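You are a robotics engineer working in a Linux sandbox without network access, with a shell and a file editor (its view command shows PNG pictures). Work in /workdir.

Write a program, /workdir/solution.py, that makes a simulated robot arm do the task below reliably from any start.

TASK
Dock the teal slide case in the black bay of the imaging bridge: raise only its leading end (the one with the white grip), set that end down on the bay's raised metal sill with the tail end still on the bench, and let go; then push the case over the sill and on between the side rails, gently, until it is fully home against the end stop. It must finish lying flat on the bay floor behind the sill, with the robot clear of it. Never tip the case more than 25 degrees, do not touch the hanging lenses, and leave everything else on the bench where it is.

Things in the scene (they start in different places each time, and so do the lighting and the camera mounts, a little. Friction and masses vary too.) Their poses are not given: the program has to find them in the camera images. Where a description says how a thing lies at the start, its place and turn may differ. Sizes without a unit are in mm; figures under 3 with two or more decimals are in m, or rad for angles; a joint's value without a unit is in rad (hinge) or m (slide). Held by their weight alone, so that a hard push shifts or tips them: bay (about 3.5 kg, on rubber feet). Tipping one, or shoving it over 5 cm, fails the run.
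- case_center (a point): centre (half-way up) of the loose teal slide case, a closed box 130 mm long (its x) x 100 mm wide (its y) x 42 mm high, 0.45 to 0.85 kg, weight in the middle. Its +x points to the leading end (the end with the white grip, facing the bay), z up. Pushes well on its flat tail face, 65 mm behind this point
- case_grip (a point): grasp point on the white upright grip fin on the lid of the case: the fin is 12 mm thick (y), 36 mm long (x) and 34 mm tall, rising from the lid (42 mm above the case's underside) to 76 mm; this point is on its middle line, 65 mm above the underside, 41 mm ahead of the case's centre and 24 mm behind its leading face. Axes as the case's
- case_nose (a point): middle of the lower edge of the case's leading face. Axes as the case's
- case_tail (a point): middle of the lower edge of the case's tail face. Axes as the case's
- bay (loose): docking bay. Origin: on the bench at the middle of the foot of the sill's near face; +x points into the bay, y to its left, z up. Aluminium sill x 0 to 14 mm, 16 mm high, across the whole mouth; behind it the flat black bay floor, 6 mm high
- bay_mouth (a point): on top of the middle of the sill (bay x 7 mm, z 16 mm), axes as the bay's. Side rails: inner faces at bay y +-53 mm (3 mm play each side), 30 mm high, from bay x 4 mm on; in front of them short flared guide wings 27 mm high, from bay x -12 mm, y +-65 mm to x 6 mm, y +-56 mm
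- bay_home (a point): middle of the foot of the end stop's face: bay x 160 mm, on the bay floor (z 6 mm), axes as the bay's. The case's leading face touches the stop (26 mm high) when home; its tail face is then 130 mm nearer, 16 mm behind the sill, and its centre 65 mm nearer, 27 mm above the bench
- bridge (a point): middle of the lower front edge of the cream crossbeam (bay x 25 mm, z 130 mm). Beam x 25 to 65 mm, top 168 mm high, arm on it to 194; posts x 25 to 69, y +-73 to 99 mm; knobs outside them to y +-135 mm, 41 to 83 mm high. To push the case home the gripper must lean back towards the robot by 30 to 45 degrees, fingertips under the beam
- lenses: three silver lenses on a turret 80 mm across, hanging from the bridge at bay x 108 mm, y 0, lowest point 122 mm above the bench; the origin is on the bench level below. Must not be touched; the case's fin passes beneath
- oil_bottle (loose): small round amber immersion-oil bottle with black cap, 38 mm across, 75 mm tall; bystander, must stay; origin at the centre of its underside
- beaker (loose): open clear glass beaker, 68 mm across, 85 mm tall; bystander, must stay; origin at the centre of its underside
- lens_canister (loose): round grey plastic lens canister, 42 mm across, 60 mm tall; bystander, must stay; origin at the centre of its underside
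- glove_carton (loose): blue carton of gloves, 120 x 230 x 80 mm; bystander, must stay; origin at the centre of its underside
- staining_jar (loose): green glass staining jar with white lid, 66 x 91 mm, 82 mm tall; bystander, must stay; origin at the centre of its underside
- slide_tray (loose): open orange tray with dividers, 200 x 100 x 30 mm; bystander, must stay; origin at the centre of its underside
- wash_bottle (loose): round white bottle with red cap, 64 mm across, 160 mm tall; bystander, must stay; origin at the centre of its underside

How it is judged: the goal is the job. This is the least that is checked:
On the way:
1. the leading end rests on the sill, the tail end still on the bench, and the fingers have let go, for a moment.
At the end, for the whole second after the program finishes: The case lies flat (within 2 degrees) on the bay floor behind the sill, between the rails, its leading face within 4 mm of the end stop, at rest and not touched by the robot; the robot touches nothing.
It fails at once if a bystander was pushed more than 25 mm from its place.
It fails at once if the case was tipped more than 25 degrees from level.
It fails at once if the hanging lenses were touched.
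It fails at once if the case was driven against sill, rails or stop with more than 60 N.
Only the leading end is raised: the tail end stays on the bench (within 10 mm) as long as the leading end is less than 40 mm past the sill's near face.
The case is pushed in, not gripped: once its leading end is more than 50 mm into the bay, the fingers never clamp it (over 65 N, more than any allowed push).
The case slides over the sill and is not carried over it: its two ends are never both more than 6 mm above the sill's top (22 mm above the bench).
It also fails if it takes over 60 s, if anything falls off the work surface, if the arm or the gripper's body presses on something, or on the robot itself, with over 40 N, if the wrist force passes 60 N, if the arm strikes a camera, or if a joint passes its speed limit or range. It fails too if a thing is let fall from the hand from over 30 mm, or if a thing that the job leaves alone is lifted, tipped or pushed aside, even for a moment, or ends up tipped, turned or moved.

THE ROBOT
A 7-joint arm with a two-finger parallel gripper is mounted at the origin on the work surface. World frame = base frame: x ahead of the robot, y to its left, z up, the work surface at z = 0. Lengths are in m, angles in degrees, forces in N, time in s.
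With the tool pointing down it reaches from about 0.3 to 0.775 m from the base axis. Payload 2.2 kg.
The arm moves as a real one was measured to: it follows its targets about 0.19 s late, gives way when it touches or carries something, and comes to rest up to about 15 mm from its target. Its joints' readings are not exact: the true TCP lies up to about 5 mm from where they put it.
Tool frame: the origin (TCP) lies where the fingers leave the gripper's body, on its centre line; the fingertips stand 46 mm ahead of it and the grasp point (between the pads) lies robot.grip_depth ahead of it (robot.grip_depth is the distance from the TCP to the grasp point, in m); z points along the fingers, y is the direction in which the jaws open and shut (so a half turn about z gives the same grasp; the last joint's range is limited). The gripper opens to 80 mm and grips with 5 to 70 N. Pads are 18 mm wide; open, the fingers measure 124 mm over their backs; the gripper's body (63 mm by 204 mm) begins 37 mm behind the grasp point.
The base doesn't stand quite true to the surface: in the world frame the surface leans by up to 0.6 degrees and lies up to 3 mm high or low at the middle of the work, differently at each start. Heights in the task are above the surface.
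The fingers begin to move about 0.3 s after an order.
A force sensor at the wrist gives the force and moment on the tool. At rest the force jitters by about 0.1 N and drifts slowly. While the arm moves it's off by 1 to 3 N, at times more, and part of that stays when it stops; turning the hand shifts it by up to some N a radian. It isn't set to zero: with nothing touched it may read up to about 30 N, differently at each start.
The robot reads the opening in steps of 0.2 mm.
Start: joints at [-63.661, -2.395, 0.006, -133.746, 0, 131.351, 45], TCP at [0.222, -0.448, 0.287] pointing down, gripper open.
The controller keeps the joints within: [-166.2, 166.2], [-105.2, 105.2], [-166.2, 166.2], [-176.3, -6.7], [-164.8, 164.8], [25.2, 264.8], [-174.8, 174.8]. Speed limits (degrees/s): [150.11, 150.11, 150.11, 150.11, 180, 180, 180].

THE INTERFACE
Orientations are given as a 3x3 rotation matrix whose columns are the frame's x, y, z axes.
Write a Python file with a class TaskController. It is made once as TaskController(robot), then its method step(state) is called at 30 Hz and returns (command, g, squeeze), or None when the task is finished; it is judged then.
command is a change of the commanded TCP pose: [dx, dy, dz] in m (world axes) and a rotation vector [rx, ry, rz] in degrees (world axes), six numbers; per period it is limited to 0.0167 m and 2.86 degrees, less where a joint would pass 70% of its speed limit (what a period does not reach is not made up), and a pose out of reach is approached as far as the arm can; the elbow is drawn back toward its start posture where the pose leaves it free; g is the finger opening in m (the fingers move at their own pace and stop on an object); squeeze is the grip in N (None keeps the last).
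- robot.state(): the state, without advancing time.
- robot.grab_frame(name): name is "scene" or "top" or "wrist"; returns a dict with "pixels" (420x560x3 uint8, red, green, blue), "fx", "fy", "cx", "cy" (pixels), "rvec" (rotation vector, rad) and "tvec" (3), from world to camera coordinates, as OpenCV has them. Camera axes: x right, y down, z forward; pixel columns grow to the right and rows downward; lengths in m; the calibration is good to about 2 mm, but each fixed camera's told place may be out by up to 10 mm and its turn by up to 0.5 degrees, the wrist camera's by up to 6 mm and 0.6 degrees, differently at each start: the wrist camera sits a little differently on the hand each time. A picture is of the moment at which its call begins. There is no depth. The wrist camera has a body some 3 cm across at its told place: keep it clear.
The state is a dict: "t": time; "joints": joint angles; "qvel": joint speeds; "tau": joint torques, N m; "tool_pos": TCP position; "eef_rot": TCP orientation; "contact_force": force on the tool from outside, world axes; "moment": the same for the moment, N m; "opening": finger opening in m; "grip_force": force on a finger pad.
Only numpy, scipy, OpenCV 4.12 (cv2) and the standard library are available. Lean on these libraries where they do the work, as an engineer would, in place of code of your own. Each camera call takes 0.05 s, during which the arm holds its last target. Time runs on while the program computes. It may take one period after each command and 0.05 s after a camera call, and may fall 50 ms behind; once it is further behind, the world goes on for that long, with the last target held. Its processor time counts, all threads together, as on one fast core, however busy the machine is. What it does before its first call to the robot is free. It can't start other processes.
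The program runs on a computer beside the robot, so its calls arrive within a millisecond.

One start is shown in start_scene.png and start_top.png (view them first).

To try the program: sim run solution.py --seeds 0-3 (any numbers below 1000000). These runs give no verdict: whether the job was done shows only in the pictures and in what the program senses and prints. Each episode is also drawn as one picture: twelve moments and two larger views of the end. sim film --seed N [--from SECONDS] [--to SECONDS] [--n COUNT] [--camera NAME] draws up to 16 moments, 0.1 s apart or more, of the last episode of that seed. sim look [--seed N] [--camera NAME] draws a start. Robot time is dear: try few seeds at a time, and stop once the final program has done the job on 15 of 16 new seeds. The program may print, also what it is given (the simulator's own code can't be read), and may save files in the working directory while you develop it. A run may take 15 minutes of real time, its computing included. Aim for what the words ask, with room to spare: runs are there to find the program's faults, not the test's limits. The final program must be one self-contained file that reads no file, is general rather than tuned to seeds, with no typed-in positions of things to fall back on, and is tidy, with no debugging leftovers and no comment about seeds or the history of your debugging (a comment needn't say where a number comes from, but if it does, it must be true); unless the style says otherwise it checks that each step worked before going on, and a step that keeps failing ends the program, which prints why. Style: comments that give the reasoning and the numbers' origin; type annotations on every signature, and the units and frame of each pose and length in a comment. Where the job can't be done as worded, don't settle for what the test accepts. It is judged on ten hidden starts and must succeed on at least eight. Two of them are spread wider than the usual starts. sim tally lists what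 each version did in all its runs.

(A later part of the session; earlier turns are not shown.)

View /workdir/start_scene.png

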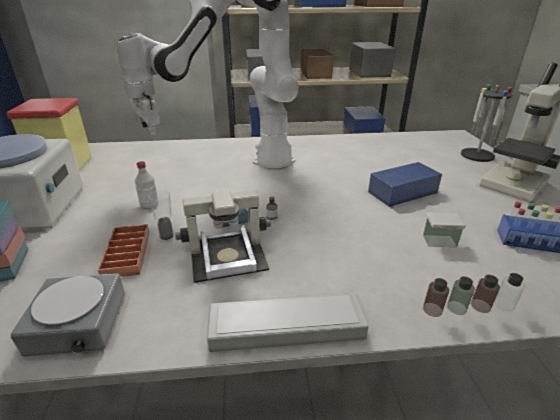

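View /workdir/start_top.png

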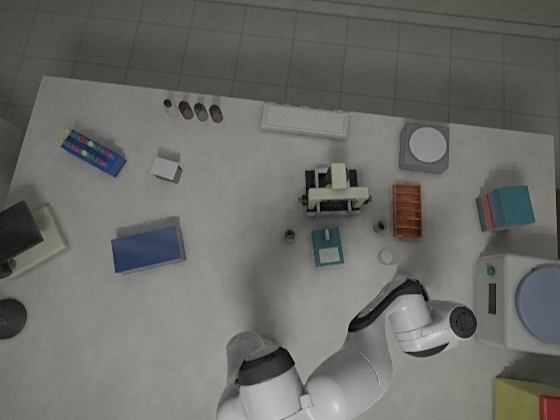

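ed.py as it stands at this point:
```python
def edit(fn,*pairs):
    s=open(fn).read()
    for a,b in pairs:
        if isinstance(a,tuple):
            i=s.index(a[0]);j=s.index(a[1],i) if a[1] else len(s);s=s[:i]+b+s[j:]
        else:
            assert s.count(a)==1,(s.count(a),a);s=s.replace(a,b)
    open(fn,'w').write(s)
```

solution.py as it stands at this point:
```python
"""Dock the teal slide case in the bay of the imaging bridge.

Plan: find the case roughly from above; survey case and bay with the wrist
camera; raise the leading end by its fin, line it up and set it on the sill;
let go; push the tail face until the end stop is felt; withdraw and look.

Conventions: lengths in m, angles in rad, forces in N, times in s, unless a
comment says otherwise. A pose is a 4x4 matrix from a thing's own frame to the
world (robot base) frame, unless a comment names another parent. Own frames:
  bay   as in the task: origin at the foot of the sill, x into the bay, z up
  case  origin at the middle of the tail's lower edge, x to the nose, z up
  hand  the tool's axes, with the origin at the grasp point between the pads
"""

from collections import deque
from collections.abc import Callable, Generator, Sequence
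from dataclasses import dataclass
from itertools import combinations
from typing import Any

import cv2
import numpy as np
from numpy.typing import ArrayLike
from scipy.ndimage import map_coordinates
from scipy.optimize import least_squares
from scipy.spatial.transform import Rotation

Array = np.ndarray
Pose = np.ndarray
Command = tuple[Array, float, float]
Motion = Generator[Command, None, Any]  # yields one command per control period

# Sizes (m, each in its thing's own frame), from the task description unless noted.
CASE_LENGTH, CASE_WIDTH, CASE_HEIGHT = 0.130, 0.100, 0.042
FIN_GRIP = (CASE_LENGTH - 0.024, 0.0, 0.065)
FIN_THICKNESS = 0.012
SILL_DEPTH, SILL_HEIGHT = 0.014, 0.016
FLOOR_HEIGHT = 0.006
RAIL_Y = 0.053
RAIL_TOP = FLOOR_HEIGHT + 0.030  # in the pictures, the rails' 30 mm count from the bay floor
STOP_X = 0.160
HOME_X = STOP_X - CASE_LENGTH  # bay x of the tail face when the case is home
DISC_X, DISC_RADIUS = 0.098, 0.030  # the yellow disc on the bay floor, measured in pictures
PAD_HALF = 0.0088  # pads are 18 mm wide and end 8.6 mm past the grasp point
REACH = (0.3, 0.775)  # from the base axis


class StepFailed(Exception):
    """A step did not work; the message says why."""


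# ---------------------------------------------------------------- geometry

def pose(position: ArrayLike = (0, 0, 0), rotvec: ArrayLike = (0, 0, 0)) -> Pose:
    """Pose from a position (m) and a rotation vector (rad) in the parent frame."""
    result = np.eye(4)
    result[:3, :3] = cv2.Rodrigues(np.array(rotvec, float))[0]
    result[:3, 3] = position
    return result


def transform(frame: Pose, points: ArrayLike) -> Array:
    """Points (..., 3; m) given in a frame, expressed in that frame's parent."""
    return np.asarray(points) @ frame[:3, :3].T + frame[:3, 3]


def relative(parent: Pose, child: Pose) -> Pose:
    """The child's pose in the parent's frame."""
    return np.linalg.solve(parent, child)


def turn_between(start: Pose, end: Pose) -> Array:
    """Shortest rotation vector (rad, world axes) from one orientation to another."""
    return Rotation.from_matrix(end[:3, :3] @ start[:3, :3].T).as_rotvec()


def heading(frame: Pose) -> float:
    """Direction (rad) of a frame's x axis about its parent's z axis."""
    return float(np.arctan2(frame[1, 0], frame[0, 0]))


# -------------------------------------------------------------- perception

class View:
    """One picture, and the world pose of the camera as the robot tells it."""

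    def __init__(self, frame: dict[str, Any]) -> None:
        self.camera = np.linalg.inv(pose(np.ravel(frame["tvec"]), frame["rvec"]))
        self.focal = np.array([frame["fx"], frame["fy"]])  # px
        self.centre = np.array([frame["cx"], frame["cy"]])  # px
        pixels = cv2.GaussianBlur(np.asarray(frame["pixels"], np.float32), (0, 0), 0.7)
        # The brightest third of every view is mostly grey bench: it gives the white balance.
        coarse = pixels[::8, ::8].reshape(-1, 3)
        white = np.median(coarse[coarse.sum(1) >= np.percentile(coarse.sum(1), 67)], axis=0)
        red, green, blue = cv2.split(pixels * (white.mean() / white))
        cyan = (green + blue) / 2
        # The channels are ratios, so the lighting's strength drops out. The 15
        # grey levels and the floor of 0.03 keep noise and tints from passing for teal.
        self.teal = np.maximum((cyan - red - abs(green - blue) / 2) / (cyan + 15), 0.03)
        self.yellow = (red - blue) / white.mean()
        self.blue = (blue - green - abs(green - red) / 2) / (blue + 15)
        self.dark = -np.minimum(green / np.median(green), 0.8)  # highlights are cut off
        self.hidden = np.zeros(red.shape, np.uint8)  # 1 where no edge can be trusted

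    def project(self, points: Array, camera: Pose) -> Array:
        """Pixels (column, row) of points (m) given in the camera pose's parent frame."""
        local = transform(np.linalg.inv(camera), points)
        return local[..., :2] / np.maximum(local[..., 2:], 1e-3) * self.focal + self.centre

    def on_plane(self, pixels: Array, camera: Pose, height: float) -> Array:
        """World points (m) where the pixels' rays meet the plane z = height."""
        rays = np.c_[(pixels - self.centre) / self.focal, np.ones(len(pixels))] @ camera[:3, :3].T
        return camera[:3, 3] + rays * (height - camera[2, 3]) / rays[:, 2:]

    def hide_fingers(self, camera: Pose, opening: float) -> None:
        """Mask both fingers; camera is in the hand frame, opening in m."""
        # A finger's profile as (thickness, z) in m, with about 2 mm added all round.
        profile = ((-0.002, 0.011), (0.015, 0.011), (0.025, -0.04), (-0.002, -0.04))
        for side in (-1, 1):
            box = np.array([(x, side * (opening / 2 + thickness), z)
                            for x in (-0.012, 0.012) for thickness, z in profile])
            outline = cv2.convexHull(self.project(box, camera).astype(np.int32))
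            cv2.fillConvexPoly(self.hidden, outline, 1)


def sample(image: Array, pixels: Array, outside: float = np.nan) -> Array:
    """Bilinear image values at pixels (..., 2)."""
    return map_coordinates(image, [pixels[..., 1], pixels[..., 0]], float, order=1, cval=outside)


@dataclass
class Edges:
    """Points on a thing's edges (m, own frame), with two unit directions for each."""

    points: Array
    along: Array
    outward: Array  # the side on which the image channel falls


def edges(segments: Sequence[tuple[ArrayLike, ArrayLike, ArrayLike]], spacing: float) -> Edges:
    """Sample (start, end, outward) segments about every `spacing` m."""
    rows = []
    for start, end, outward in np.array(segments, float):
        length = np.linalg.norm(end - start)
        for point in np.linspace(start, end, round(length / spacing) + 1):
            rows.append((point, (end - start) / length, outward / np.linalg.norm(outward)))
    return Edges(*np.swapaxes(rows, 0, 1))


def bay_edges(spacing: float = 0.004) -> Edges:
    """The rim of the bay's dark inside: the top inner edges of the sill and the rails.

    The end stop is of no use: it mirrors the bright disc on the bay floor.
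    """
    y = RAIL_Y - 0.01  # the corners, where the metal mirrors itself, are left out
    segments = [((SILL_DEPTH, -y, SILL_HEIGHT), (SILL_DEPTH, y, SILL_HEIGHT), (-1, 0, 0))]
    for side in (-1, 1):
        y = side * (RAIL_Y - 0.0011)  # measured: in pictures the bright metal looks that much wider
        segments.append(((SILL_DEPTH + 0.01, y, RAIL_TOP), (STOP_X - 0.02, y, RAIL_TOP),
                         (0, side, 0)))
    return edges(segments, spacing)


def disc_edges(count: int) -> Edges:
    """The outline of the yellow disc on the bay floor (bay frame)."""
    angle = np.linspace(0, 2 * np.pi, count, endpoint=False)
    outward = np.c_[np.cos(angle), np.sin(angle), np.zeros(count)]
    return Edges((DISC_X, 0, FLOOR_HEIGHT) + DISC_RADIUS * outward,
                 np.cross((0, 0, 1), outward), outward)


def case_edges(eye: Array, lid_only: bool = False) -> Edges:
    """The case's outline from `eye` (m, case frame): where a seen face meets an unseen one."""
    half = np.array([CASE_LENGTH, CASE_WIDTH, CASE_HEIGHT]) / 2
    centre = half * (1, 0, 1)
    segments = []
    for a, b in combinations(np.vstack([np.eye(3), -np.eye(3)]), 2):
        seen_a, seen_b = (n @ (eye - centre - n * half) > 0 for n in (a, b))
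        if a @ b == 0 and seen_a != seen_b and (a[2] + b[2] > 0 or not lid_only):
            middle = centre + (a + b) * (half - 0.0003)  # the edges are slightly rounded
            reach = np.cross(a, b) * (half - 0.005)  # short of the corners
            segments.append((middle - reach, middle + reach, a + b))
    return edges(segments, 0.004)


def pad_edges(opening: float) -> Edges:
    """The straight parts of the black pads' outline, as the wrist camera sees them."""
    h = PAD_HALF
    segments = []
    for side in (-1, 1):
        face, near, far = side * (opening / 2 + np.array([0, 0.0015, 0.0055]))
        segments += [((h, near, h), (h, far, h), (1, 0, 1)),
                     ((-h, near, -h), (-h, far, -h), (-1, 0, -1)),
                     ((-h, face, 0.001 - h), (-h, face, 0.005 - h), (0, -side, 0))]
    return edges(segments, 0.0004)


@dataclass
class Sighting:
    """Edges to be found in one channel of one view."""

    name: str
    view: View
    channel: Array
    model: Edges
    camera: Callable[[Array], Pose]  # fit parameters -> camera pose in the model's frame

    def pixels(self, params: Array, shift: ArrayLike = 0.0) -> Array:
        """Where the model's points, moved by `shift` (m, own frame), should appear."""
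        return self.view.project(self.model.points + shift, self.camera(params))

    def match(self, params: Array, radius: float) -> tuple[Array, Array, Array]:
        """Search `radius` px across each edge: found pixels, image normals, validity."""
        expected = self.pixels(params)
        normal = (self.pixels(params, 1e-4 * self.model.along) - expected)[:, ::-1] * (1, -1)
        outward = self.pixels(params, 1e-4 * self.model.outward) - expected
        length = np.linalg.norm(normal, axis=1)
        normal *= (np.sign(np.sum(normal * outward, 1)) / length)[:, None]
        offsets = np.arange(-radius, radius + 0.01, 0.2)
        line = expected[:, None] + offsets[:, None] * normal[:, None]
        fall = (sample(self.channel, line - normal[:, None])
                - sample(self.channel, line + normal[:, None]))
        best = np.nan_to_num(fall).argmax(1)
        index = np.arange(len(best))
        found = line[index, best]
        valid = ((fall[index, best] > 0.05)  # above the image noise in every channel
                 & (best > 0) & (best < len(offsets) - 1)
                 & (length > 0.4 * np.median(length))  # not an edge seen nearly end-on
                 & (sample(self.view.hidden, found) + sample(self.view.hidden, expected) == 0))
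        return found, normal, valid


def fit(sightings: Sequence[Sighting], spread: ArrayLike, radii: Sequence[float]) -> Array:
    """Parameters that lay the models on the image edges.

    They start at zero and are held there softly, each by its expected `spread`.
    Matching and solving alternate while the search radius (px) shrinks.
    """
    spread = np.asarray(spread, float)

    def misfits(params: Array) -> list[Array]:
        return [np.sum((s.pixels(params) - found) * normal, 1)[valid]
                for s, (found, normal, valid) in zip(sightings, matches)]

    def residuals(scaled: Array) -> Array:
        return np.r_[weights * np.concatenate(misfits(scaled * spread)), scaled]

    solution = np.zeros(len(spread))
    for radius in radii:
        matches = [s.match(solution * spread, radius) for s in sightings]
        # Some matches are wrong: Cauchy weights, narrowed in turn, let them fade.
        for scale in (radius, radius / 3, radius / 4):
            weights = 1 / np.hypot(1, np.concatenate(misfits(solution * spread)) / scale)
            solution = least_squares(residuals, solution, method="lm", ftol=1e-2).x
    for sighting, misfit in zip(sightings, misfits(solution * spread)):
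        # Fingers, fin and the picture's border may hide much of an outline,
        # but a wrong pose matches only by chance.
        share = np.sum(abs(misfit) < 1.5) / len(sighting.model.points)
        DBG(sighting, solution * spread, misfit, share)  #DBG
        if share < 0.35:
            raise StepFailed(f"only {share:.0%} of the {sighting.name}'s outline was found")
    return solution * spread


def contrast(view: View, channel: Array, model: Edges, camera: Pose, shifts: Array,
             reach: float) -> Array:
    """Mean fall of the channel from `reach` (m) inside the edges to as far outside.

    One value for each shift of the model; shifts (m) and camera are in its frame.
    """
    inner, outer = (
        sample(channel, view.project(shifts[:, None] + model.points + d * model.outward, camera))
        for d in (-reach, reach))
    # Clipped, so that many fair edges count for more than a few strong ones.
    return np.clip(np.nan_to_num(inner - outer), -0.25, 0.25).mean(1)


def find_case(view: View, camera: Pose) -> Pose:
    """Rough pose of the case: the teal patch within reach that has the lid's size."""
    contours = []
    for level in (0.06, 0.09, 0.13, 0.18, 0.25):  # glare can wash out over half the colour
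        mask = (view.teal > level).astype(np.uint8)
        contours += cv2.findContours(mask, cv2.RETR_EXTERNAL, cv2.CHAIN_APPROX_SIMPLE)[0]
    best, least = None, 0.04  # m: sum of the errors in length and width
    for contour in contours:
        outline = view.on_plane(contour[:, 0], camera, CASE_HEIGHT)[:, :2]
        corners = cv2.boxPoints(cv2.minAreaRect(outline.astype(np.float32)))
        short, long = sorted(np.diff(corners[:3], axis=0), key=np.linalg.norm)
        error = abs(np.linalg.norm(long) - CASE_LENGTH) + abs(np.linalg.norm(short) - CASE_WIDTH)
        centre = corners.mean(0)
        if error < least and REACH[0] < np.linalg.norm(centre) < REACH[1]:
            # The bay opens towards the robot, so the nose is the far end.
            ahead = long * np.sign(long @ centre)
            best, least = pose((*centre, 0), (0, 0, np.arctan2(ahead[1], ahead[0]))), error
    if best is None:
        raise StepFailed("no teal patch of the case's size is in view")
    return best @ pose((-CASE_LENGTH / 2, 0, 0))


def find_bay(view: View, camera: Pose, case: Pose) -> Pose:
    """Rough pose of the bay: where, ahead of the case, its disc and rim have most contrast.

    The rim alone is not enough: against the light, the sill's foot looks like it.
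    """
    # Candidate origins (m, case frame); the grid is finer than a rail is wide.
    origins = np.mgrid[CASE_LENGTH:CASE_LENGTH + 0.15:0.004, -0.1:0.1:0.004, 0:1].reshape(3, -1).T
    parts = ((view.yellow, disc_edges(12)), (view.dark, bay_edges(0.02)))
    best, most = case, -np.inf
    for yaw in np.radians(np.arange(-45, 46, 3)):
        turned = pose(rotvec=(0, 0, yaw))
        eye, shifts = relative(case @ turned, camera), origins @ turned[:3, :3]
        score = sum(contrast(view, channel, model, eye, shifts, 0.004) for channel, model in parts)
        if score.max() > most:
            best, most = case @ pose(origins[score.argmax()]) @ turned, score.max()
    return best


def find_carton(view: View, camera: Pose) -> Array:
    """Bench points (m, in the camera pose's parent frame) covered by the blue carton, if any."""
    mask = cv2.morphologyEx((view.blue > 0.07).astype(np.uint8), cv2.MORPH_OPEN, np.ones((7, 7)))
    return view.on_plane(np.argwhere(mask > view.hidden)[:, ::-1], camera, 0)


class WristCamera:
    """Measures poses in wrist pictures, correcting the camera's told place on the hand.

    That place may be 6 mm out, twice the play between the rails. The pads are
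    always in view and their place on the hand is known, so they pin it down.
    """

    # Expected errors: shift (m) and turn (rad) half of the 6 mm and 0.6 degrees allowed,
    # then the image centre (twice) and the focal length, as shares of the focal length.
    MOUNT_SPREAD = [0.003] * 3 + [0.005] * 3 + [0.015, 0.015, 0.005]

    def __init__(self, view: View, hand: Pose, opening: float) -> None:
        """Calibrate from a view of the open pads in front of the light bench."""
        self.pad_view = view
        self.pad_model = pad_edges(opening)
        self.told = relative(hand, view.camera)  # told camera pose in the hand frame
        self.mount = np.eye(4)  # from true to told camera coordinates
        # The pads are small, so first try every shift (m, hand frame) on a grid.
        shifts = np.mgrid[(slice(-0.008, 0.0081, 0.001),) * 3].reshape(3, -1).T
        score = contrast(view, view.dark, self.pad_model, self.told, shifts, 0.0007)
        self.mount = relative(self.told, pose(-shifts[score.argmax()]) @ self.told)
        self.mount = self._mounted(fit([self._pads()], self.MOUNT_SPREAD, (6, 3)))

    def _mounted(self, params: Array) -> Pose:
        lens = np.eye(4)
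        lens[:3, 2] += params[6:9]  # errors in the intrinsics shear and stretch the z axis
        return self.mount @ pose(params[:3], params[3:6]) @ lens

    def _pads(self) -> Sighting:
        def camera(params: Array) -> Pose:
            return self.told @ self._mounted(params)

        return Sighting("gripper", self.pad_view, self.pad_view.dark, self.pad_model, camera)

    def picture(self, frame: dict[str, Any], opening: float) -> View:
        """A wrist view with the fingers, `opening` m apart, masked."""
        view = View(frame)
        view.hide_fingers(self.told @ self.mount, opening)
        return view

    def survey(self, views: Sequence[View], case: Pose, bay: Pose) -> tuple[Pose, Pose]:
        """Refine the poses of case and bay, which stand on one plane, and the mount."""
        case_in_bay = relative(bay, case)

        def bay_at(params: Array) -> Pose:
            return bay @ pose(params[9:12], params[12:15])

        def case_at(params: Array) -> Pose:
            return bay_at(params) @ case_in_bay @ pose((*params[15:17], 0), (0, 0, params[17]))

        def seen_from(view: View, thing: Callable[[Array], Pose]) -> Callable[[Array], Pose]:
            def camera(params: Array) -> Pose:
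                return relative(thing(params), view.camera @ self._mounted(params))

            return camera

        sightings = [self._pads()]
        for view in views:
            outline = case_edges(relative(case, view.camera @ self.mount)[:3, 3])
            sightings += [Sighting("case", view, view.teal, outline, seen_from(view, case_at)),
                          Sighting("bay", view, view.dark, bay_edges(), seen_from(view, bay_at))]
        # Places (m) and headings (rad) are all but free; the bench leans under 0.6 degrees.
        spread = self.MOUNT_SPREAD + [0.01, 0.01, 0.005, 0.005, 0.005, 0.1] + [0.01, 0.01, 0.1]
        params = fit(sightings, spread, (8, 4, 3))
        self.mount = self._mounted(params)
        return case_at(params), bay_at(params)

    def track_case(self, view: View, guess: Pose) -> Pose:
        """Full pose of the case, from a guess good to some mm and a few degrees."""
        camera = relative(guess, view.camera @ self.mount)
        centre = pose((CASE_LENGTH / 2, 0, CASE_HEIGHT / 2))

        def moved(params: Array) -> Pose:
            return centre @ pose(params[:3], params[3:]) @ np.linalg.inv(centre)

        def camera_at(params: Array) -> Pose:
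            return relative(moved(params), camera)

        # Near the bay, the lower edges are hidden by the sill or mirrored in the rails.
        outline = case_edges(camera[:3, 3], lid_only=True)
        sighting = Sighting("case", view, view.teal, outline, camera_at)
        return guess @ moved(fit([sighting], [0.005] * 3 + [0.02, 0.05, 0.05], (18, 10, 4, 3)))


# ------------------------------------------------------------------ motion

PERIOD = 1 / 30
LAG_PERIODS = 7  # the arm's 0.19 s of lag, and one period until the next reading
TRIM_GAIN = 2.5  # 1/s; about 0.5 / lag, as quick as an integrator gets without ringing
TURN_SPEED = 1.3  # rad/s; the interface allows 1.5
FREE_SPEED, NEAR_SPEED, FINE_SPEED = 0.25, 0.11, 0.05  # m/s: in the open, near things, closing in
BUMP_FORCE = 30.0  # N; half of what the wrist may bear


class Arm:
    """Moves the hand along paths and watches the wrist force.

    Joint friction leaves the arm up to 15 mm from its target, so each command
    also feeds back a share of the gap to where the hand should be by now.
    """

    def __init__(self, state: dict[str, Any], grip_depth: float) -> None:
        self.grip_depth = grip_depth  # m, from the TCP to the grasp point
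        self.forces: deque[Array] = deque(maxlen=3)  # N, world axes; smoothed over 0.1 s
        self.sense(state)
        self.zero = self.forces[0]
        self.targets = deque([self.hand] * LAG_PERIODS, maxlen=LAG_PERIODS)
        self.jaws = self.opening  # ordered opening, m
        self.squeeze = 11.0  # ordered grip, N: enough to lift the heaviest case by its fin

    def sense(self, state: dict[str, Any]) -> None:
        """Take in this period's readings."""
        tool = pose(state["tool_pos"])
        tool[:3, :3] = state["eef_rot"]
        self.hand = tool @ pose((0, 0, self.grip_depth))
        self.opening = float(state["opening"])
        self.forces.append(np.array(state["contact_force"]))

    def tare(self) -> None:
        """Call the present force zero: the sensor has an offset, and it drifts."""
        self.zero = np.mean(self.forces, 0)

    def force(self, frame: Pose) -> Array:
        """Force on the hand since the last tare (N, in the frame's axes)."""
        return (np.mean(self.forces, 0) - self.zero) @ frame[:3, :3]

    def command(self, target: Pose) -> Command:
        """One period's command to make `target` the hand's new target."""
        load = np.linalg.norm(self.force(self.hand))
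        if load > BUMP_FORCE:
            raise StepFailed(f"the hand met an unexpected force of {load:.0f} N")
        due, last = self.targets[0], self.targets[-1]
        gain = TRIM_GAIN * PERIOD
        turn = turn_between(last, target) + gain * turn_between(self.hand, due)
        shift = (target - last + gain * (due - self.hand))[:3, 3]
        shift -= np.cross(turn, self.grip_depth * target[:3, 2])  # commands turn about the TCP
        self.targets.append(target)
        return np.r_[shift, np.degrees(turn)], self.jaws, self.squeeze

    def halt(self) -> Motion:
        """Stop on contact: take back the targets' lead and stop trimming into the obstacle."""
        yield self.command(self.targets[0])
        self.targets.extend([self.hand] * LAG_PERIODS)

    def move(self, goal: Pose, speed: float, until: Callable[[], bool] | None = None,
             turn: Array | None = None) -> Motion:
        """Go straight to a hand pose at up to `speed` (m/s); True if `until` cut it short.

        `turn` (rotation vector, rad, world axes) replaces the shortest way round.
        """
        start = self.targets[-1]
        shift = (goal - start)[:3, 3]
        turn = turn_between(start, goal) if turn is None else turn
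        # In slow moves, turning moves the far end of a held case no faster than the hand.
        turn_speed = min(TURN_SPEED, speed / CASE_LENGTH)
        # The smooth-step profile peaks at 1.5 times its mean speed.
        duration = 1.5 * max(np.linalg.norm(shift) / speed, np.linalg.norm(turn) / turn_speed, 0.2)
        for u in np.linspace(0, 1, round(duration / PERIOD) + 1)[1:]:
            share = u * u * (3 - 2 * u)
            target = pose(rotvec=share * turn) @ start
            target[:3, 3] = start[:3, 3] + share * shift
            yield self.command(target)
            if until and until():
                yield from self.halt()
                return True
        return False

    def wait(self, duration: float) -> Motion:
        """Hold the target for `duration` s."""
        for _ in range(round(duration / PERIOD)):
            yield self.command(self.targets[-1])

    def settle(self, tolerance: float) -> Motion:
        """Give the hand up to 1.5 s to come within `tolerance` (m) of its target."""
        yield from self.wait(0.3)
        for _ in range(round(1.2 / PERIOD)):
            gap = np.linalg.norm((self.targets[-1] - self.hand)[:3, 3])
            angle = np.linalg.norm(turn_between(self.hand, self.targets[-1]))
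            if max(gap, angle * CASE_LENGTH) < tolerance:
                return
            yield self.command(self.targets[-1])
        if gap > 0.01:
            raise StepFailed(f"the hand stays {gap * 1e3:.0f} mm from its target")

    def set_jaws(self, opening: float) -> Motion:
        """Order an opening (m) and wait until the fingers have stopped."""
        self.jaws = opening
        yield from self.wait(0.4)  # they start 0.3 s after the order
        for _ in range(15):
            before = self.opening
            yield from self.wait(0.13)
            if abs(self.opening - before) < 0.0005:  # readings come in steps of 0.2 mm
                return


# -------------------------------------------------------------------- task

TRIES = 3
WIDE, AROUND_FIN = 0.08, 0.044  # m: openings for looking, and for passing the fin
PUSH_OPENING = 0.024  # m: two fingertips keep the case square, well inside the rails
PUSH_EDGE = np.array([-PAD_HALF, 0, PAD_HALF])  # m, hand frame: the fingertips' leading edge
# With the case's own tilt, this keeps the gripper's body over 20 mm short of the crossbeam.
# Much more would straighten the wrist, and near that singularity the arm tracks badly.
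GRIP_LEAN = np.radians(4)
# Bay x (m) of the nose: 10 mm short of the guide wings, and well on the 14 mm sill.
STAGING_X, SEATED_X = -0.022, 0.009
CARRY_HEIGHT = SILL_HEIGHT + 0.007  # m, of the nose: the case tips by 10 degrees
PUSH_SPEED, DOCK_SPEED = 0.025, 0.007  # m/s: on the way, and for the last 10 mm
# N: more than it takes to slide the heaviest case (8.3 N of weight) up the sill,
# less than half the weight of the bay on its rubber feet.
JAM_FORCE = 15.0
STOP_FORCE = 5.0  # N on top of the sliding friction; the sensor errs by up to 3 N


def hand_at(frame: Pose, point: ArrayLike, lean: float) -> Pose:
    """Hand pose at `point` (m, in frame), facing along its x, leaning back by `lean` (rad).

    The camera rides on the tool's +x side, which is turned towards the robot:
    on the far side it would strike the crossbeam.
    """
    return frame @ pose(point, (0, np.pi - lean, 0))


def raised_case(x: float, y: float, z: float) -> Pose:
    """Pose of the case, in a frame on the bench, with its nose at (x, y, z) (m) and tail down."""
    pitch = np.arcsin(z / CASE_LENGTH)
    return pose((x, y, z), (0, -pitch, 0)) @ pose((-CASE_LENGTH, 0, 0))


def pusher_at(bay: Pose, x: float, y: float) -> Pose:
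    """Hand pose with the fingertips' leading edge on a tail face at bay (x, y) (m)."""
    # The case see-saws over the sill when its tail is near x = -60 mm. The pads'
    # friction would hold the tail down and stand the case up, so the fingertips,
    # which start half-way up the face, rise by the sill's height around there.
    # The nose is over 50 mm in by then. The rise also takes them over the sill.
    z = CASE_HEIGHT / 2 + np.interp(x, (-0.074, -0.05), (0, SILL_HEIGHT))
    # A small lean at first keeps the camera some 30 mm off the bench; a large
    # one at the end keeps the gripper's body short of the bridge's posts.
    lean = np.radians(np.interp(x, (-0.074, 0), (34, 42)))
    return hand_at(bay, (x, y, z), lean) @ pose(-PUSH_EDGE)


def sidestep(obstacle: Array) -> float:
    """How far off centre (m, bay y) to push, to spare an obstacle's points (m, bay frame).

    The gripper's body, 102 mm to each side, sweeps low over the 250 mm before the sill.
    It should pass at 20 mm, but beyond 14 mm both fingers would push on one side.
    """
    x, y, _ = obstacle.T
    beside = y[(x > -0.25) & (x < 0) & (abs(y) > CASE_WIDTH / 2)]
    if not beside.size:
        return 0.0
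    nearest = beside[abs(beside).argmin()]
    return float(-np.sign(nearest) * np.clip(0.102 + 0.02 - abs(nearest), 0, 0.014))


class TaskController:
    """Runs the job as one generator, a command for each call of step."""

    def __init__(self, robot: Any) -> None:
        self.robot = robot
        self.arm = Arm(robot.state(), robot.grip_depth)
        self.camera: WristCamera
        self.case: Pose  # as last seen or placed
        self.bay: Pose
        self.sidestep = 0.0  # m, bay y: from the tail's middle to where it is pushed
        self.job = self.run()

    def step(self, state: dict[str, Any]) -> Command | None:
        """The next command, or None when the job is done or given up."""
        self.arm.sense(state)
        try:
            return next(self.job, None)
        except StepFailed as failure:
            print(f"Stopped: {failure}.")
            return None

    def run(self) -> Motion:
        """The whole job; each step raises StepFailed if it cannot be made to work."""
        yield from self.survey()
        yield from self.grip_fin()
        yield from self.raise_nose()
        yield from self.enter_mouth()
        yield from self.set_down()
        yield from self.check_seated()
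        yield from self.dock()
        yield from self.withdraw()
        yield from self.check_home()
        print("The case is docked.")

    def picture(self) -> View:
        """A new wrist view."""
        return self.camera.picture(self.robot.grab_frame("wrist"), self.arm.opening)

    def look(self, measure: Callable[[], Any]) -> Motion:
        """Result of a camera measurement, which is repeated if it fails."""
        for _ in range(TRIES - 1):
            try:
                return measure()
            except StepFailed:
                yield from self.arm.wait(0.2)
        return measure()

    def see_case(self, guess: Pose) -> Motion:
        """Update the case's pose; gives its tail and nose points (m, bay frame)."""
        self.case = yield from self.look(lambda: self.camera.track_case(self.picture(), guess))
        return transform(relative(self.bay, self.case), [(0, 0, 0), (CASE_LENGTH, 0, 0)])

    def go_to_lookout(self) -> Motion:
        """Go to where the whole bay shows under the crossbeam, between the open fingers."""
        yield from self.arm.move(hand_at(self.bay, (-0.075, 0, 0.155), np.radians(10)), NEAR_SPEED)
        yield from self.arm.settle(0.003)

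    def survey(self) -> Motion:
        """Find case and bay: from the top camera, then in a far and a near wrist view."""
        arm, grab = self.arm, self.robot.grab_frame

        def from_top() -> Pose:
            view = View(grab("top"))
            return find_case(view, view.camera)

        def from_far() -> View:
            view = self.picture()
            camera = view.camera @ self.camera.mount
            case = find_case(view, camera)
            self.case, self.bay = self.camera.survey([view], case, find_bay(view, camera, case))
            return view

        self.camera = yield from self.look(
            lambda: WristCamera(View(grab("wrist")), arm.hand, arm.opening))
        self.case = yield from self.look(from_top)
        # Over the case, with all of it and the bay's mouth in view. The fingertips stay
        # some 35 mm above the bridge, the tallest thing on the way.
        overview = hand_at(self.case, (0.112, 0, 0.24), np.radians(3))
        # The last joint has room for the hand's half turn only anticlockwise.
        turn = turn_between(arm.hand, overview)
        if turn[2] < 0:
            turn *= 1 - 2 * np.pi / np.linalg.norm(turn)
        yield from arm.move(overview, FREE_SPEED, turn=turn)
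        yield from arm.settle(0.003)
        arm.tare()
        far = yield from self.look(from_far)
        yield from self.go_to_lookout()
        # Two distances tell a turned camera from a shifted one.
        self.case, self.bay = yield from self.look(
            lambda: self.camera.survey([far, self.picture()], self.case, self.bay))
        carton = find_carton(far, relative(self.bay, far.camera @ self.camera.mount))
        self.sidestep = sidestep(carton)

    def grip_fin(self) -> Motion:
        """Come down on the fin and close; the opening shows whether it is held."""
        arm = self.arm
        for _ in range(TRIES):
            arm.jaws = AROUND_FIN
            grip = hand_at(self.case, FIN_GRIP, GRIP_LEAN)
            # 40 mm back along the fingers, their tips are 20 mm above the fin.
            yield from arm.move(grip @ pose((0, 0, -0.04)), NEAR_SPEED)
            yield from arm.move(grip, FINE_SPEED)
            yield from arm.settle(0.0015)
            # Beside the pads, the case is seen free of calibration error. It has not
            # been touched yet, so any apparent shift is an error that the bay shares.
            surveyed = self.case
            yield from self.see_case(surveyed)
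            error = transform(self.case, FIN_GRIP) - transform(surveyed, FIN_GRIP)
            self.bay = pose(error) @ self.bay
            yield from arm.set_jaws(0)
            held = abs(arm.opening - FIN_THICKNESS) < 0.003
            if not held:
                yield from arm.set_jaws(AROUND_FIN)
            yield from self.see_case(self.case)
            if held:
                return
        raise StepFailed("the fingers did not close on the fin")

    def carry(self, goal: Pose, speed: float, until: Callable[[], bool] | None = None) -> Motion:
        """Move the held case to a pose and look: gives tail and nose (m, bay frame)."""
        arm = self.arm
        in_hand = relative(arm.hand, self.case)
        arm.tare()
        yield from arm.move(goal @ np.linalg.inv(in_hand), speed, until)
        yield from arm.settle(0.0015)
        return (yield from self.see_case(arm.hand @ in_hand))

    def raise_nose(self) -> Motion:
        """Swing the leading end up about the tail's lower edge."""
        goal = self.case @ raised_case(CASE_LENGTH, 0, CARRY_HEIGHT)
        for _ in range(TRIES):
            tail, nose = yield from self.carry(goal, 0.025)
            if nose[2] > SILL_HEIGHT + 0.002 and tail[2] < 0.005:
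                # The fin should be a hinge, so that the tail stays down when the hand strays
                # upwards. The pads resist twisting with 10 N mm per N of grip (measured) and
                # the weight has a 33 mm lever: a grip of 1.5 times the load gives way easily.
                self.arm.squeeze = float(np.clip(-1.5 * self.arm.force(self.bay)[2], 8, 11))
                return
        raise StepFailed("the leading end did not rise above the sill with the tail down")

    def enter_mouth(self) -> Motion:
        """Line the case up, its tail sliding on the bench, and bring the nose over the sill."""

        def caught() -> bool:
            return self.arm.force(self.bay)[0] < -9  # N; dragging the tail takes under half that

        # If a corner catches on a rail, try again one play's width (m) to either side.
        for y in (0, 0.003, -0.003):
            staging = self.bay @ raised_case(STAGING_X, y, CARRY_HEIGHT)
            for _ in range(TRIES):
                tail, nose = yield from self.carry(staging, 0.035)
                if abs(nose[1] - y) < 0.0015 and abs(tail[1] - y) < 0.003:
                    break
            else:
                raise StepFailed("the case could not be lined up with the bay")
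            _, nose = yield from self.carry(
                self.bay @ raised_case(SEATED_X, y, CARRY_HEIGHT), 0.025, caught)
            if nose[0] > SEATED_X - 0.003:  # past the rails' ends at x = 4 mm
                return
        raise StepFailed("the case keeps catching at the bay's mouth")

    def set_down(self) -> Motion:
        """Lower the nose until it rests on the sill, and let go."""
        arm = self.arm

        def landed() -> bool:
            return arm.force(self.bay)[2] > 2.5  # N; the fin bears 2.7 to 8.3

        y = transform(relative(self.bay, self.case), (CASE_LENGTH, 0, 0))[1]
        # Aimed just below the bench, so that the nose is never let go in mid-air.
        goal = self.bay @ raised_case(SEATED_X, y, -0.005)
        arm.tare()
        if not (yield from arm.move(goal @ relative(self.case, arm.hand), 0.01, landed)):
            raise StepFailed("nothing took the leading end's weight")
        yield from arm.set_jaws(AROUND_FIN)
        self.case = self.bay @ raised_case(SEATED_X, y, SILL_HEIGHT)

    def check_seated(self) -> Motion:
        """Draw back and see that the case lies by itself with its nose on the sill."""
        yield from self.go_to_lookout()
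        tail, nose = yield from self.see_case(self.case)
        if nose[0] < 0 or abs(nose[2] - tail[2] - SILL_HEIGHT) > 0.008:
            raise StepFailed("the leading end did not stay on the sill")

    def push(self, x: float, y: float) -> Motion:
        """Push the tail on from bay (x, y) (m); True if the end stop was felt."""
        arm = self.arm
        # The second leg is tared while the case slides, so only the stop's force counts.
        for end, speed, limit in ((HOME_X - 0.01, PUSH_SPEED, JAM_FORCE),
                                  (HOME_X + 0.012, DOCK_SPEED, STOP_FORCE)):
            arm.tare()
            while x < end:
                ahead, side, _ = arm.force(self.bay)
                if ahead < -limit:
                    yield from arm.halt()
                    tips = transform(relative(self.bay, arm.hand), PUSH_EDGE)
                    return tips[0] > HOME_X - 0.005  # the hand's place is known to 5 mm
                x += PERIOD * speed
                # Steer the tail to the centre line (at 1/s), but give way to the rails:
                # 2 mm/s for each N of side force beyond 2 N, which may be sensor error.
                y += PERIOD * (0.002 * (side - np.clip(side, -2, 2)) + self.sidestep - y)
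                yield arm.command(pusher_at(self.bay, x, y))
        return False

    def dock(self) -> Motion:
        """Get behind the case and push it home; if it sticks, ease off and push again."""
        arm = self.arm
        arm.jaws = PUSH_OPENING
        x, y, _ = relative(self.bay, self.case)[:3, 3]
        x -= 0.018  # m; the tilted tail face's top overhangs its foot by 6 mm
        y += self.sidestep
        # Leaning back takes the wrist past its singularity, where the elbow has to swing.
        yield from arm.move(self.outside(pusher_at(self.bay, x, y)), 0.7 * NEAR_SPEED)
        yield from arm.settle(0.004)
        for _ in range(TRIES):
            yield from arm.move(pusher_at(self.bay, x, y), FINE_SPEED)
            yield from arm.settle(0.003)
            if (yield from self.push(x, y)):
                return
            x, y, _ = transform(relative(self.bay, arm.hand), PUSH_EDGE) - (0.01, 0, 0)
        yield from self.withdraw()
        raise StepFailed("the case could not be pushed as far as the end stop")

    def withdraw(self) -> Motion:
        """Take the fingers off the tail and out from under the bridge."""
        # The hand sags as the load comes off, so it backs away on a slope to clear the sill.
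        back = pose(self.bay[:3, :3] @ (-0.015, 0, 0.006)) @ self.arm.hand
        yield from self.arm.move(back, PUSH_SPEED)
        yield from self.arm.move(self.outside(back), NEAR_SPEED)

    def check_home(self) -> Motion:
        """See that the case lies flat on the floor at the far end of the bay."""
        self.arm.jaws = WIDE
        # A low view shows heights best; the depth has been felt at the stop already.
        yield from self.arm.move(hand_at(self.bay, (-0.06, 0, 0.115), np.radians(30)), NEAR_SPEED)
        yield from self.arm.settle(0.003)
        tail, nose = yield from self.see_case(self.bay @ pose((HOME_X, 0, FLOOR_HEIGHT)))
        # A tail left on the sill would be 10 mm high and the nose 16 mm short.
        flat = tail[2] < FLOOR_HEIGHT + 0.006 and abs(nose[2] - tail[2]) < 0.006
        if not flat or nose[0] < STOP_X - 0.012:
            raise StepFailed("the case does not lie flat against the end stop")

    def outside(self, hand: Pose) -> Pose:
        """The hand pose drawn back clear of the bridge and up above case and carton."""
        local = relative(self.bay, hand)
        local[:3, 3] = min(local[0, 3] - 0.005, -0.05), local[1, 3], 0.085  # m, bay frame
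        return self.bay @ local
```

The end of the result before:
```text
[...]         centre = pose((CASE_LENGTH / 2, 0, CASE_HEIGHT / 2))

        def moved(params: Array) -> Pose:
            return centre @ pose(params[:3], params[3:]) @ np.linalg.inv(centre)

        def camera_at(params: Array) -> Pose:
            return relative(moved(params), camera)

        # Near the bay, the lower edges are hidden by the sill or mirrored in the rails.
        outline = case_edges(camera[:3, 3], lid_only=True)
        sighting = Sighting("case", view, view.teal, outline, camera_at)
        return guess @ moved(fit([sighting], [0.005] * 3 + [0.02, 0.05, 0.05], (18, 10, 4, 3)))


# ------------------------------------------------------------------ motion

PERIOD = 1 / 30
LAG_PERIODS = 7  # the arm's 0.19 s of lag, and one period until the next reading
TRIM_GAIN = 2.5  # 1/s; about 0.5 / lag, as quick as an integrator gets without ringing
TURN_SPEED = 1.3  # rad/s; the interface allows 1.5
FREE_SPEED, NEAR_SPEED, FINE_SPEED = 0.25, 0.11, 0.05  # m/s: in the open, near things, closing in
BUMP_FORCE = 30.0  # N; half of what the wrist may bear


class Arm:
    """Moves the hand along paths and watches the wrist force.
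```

```bash
cd /workdir; python3 - <<'E'
from ed import edit
edit('vis.py',(('def heading(','# ------------------------------------------------------------'),''),
('slice(-0.008, 0.0081, 0.001)','slice(-0.01, 0.0101, 0.001)'),
('"""World points (m) where the pixels\' rays meet the plane z = height."""','"""Points (m, camera pose\'s parent frame) where the pixels\' rays meet z = height."""'),
("# from true to told camera coordinates","# from true to told camera coordinates (m)"))
edit('ctl.py',("is seen free of calibration error. It has not\n            # been touched","is seen with the least calibration error. It has\n            # not been touched"),
("# N; the fin bears 2.7 to 8.3","# N; the fin bears at least 2.7 of the weight"),
("# A tail left on the sill would be 10 mm high and the nose 16 mm short.","# A tail left on the sill would be 10 mm too high and the nose 16 mm short."))
E
cat vis.py ctl.py | grep -v '#DBG' > solution.py; awk 'length>100' solution.py; grep -n -i -E 'dbg|seed|heading\(' solution.py; sim run solution.py --seeds 100-107
```

```text
seed 100: ran (39.97 s, 0.52 s of it while the program computed)
  peaks (forces smoothed over 0.04 s; joint_speed as a share of its limit): {'wrist_N': 7.38, 'joint_speed': 0.68}
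  printed:
    The case is docked.
seed 101: ran (40.88 s, 0.53 s of it while the program computed)
  peaks (forces smoothed over 0.04 s; joint_speed as a share of its limit): {'wrist_N': 9.6, 'joint_speed': 0.35}
  printed:
    The case is docked.
seed 102: ran (40.98 s, 0.49 s of it while the program computed)
  peaks (forces smoothed over 0.04 s; joint_speed as a share of its limit): {'wrist_N': 9.68, 'joint_speed': 0.48}
  printed:
    The case is docked.
seed 103: ran (40.5 s, 0.52 s of it while the program computed)
  peaks (forces smoothed over 0.04 s; joint_speed as a share of its limit): {'wrist_N': 9.29, 'joint_speed': 0.46}
  printed:
    The case is docked.
seed 104: ran (41.17 s, 0.45 s of it while the program computed)
  peaks (forces smoothed over 0.04 s; joint_speed as a share of its limit): {'wrist_N': 9.99, 'joint_speed': 0.67}
  printed:
    The case is docked.
seed 105: ran (40.75 s, 0.5 s of it while the program computed)
  peaks (forces smoothed over 0.04 s; joint_speed as a share of its limit): {'wrist_N': 9.1, 'joint_speed': 0.58}
  printed:
    The case is docked.
seed 106: ran (41.13 s, 0.52 s of it while the program computed)
  peaks (forces smoothed over 0.04 s; joint_speed as a share of its limit): {'wrist_N': 10.14, 'joint_speed': 0.35}
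  printed:
    The case is docked.
seed 107: ran (41.28 s, 0.56 s of it while the program computed)
  peaks (forces smoothed over 0.04 s; joint_speed as a share of its limit): {'wrist_N': 10.42, 'joint_speed': 0.65}
  printed:
    The case is docked.
seed 100 drawn, picture: /workdir/pics/film_32_100.png
seed 101 drawn, picture: /workdir/pics/film_32_101.png
seed 102 drawn, picture: /workdir/pics/film_32_102.png
seed 103 drawn, picture: /workdir/pics/film_32_103.png
seed 104 drawn, picture: /workdir/pics/film_32_104.png
seed 105 drawn, picture: /workdir/pics/film_32_105.png
seed 106 drawn, picture: /workdir/pics/film_32_106.png
seed 107 drawn, picture: /workdir/pics/film_32_107.png
8 run
```

```bash
cd /workdir; sim run solution.py --seeds 108-115 | grep -v drawn; for s in $(seq 100 115); do sim look --seed $s --camera top; done > looks.txt; python3 - <<'E'
import cv2,glob,numpy as np
W=[];D=[]
for s,l in zip(range(100,116),open('looks.txt')):
    im=cv2.imread(glob.glob(f'pics/film_*_{s}.png')[0])
    W.append(cv2.putText(im[825:1125,100:500].copy(),str(s),(5,20),0,.6,(0,255,255)))
    a=cv2.imread(l.split()[1]);b=cv2.resize(im[675:,600:],(560,420),interpolation=cv2.INTER_AREA)
    ga,gb=(cv2.cvtColor(x,6) for x in(a,b));D.append(np.dstack([gb,gb,ga])[60:340,70:470])
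for n,I in(('m',W),('m2',D)): cv2.imwrite(n+'.png',np.vstack([np.hstack(I[i:i+4]) for i in range(0,16,4)]))
E
sim tally
```

View /workdir/m.png

View /workdir/m2.png

```text
seed 108: ran (40.95 s, 0.6 s of it while the program computed)
  peaks (forces smoothed over 0.04 s; joint_speed as a share of its limit): {'wrist_N': 10.2, 'joint_speed': 0.38}
  printed:
    The case is docked.
seed 109: ran (42.98 s, 0.56 s of it while the program computed)
  peaks (forces smoothed over 0.04 s; joint_speed as a share of its limit): {'wrist_N': 8.09, 'joint_speed': 0.68}
  printed:
    Stopped: the case does not lie flat against the end stop.
seed 110: ran (41.14 s, 0.56 s of it while the program computed)
  peaks (forces smoothed over 0.04 s; joint_speed as a share of its limit): {'wrist_N': 9.21, 'joint_speed': 0.35}
  printed:
    The case is docked.
seed 111: ran (41.41 s, 0.56 s of it while the program computed)
  peaks (forces smoothed over 0.04 s; joint_speed as a share of its limit): {'wrist_N': 8.57, 'joint_speed': 0.71}
  printed:
    The case is docked.
seed 112: ran (40.5 s, 0.48 s of it while the program computed)
  peaks (forces smoothed over 0.04 s; joint_speed as a share of its limit): {'wrist_N': 8.13, 'joint_speed': 0.68}
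  printed:
    The case is docked.
seed 113: ran (40.98 s, 0.53 s of it while the program computed)
  peaks (forces smoothed over 0.04 s; joint_speed as a share of its limit): {'wrist_N': 8.12, 'joint_speed': 0.65}
  printed:
    The case is docked.
seed 114: ran (41.34 s, 0.49 s of it while the program computed)
  peaks (forces smoothed over 0.04 s; joint_speed as a share of its limit): {'wrist_N': 8.56, 'joint_speed': 0.52}
  printed:
    The case is docked.
seed 115: ran (41.43 s, 0.55 s of it while the program computed)
  peaks (forces smoothed over 0.04 s; joint_speed as a share of its limit): {'wrist_N': 8.68, 'joint_speed': 0.55}
  printed:
    The case is docked.
8 run
version 1, p0.py: 1 runs, on seeds 1; peak wrist force 0 N, highest fall 0 mm, largest shift of a thing to be left alone 0 mm
version 2, p1.py: 2 runs, on seeds 1-2; peak wrist force 5 N, highest fall 0 mm, largest shift of a thing to be left alone 0 mm
version 3, dev.py: 1 runs, on seeds 2; peak wrist force 18 N, highest fall 0 mm, largest shift of a thing to be left alone 0 mm
version 4, dev.py: 4 runs, on seeds 0-3; peak wrist force 10 N, highest fall 0 mm, largest shift of a thing to be left alone 0 mm
version 5, dev.py: 4 runs, on seeds 1,4-6; peak wrist force 9 N, highest fall 0 mm, largest shift of a thing to be left alone 0 mm
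version 6, p2.py: 1 runs, on seeds 4; peak wrist force 1 N, highest fall 0 mm, largest shift of a thing to be left alone 0 mm
version 7, dev.py: 6 runs, on seeds 5,7-11; peak wrist force 10 N, highest fall 1 mm, largest shift of a thing to be left alone 0 mm
version 8, dev.py: 5 runs, on seeds 7,18,22-23,31; peak wrist force 9 N, highest fall 0 mm, largest shift of a thing to be left alone 0 mm
version 9, solution.py as it stands: 16 runs, on seeds 100-115; peak wrist force 10 N, highest fall 0 mm, largest shift of a thing to be left alone 0 mm
```

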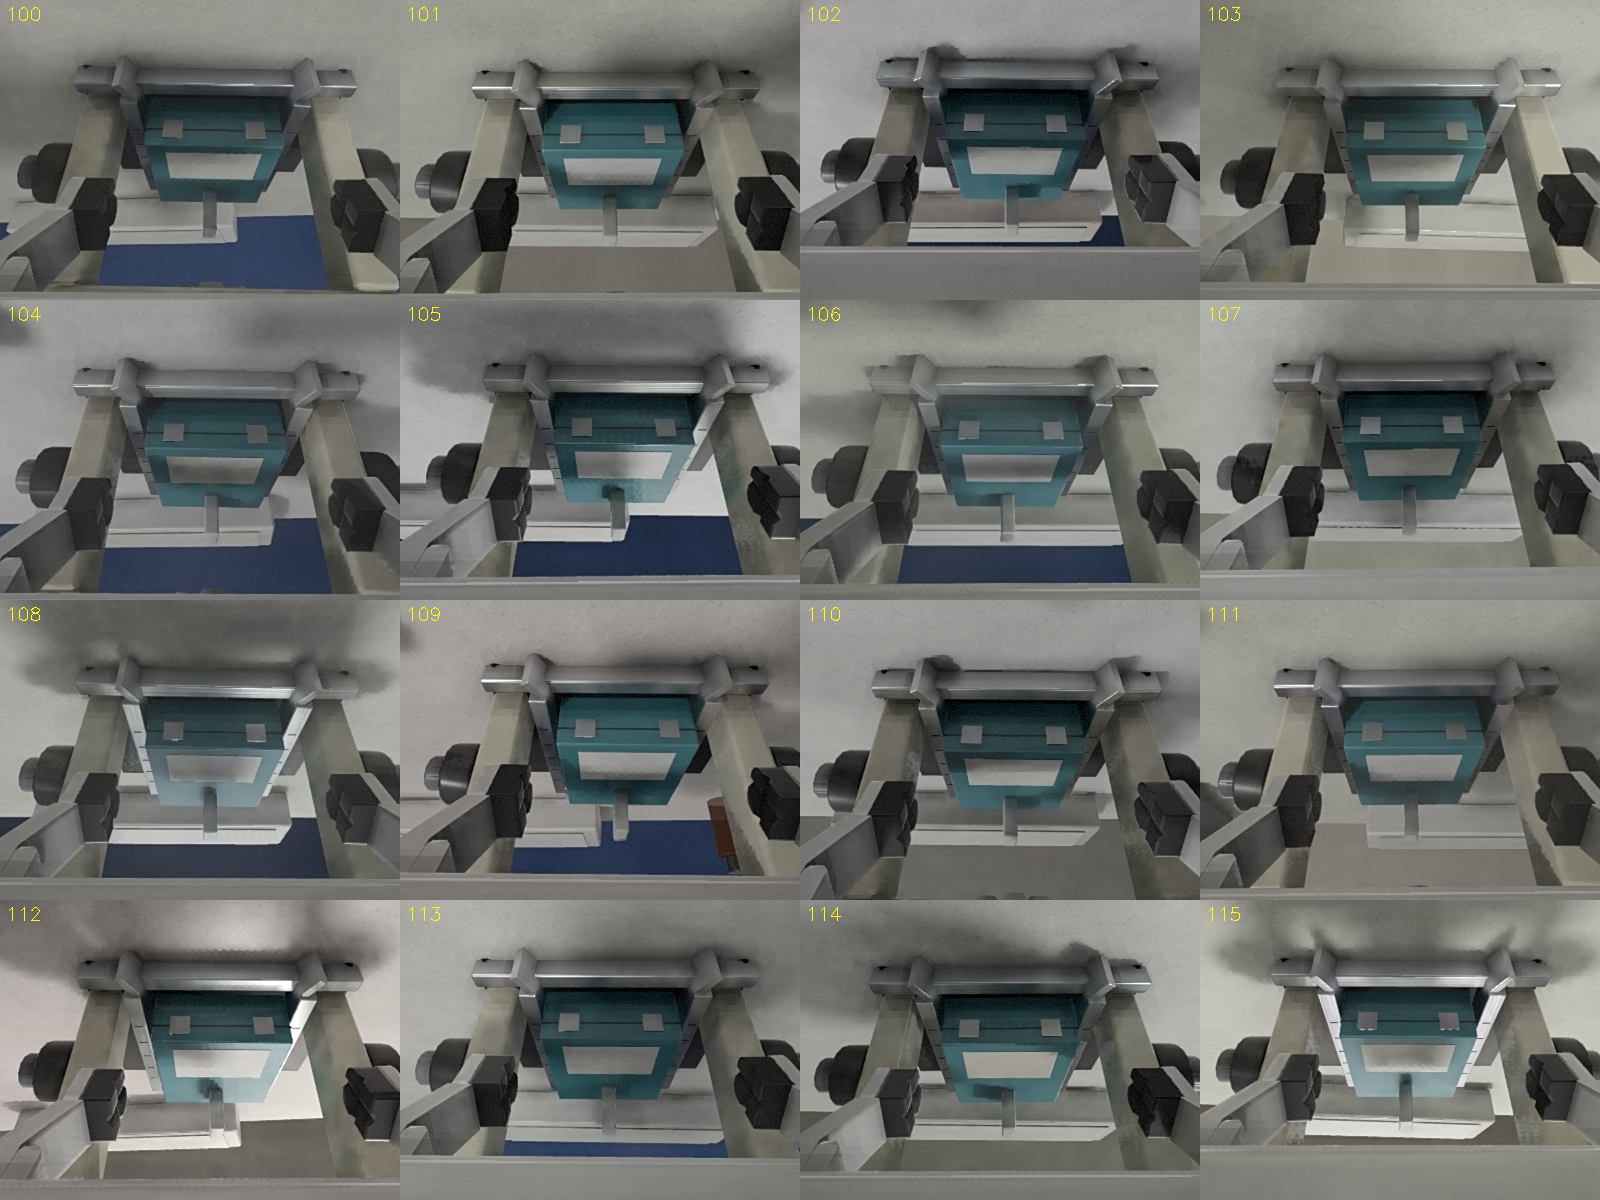

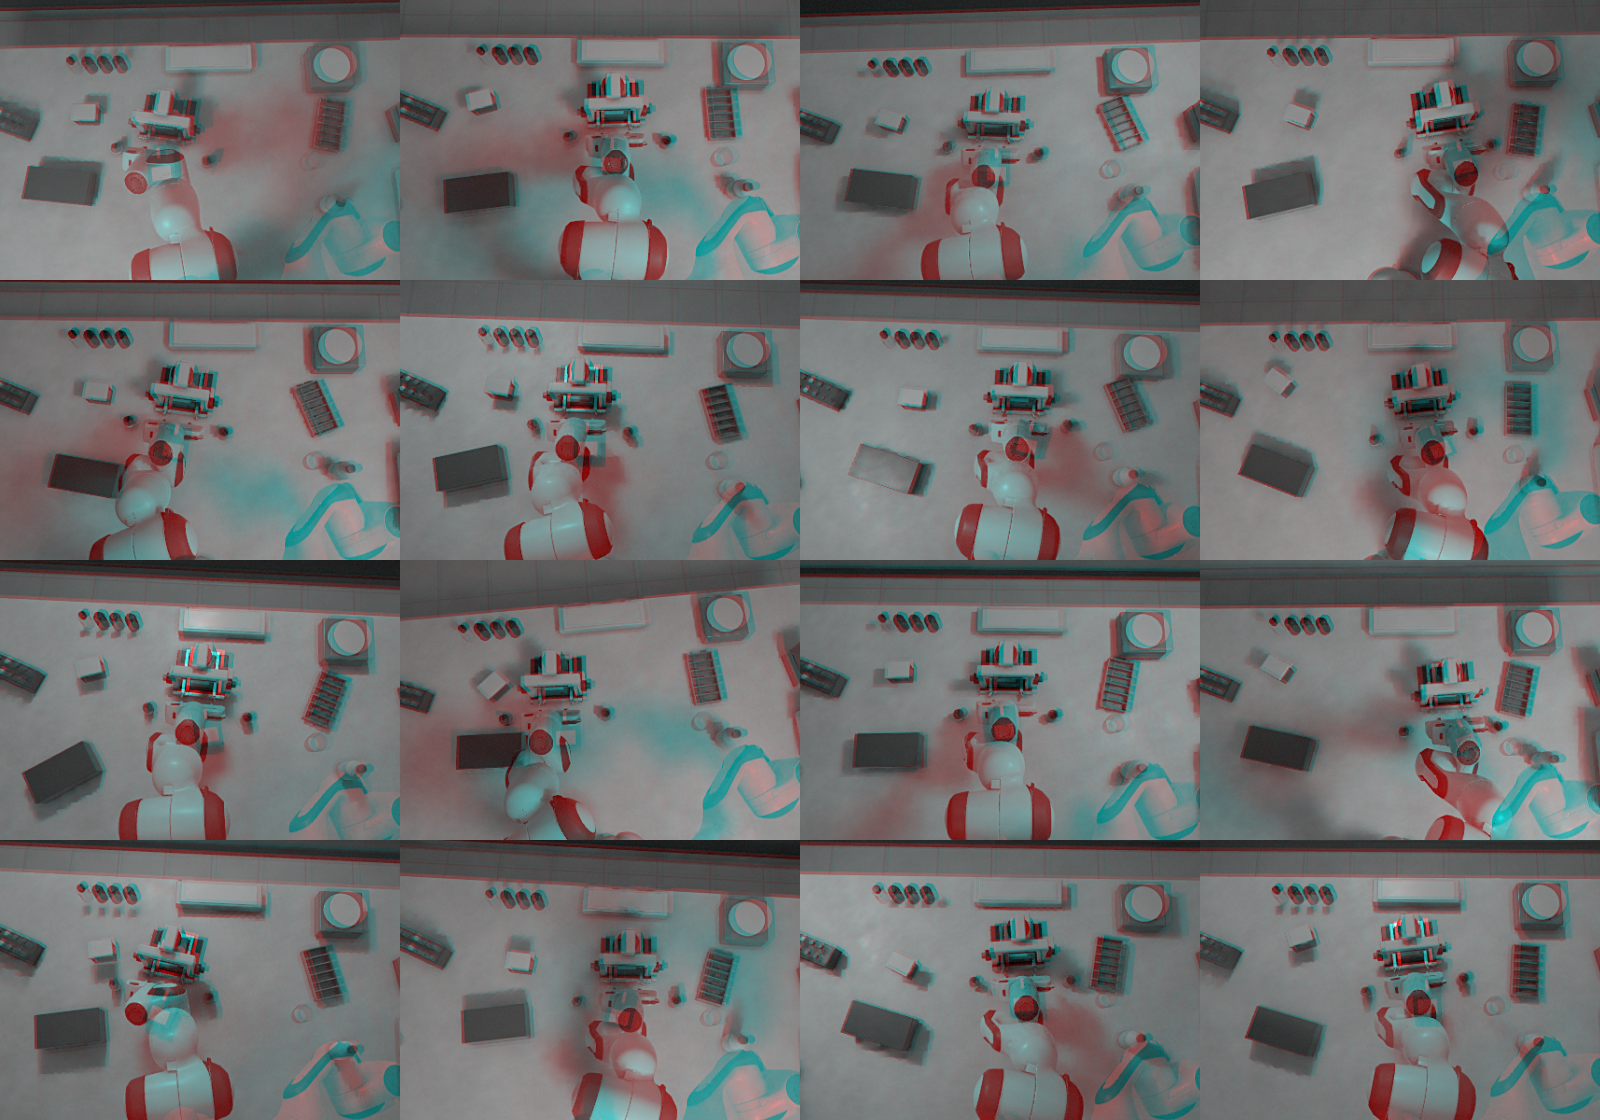

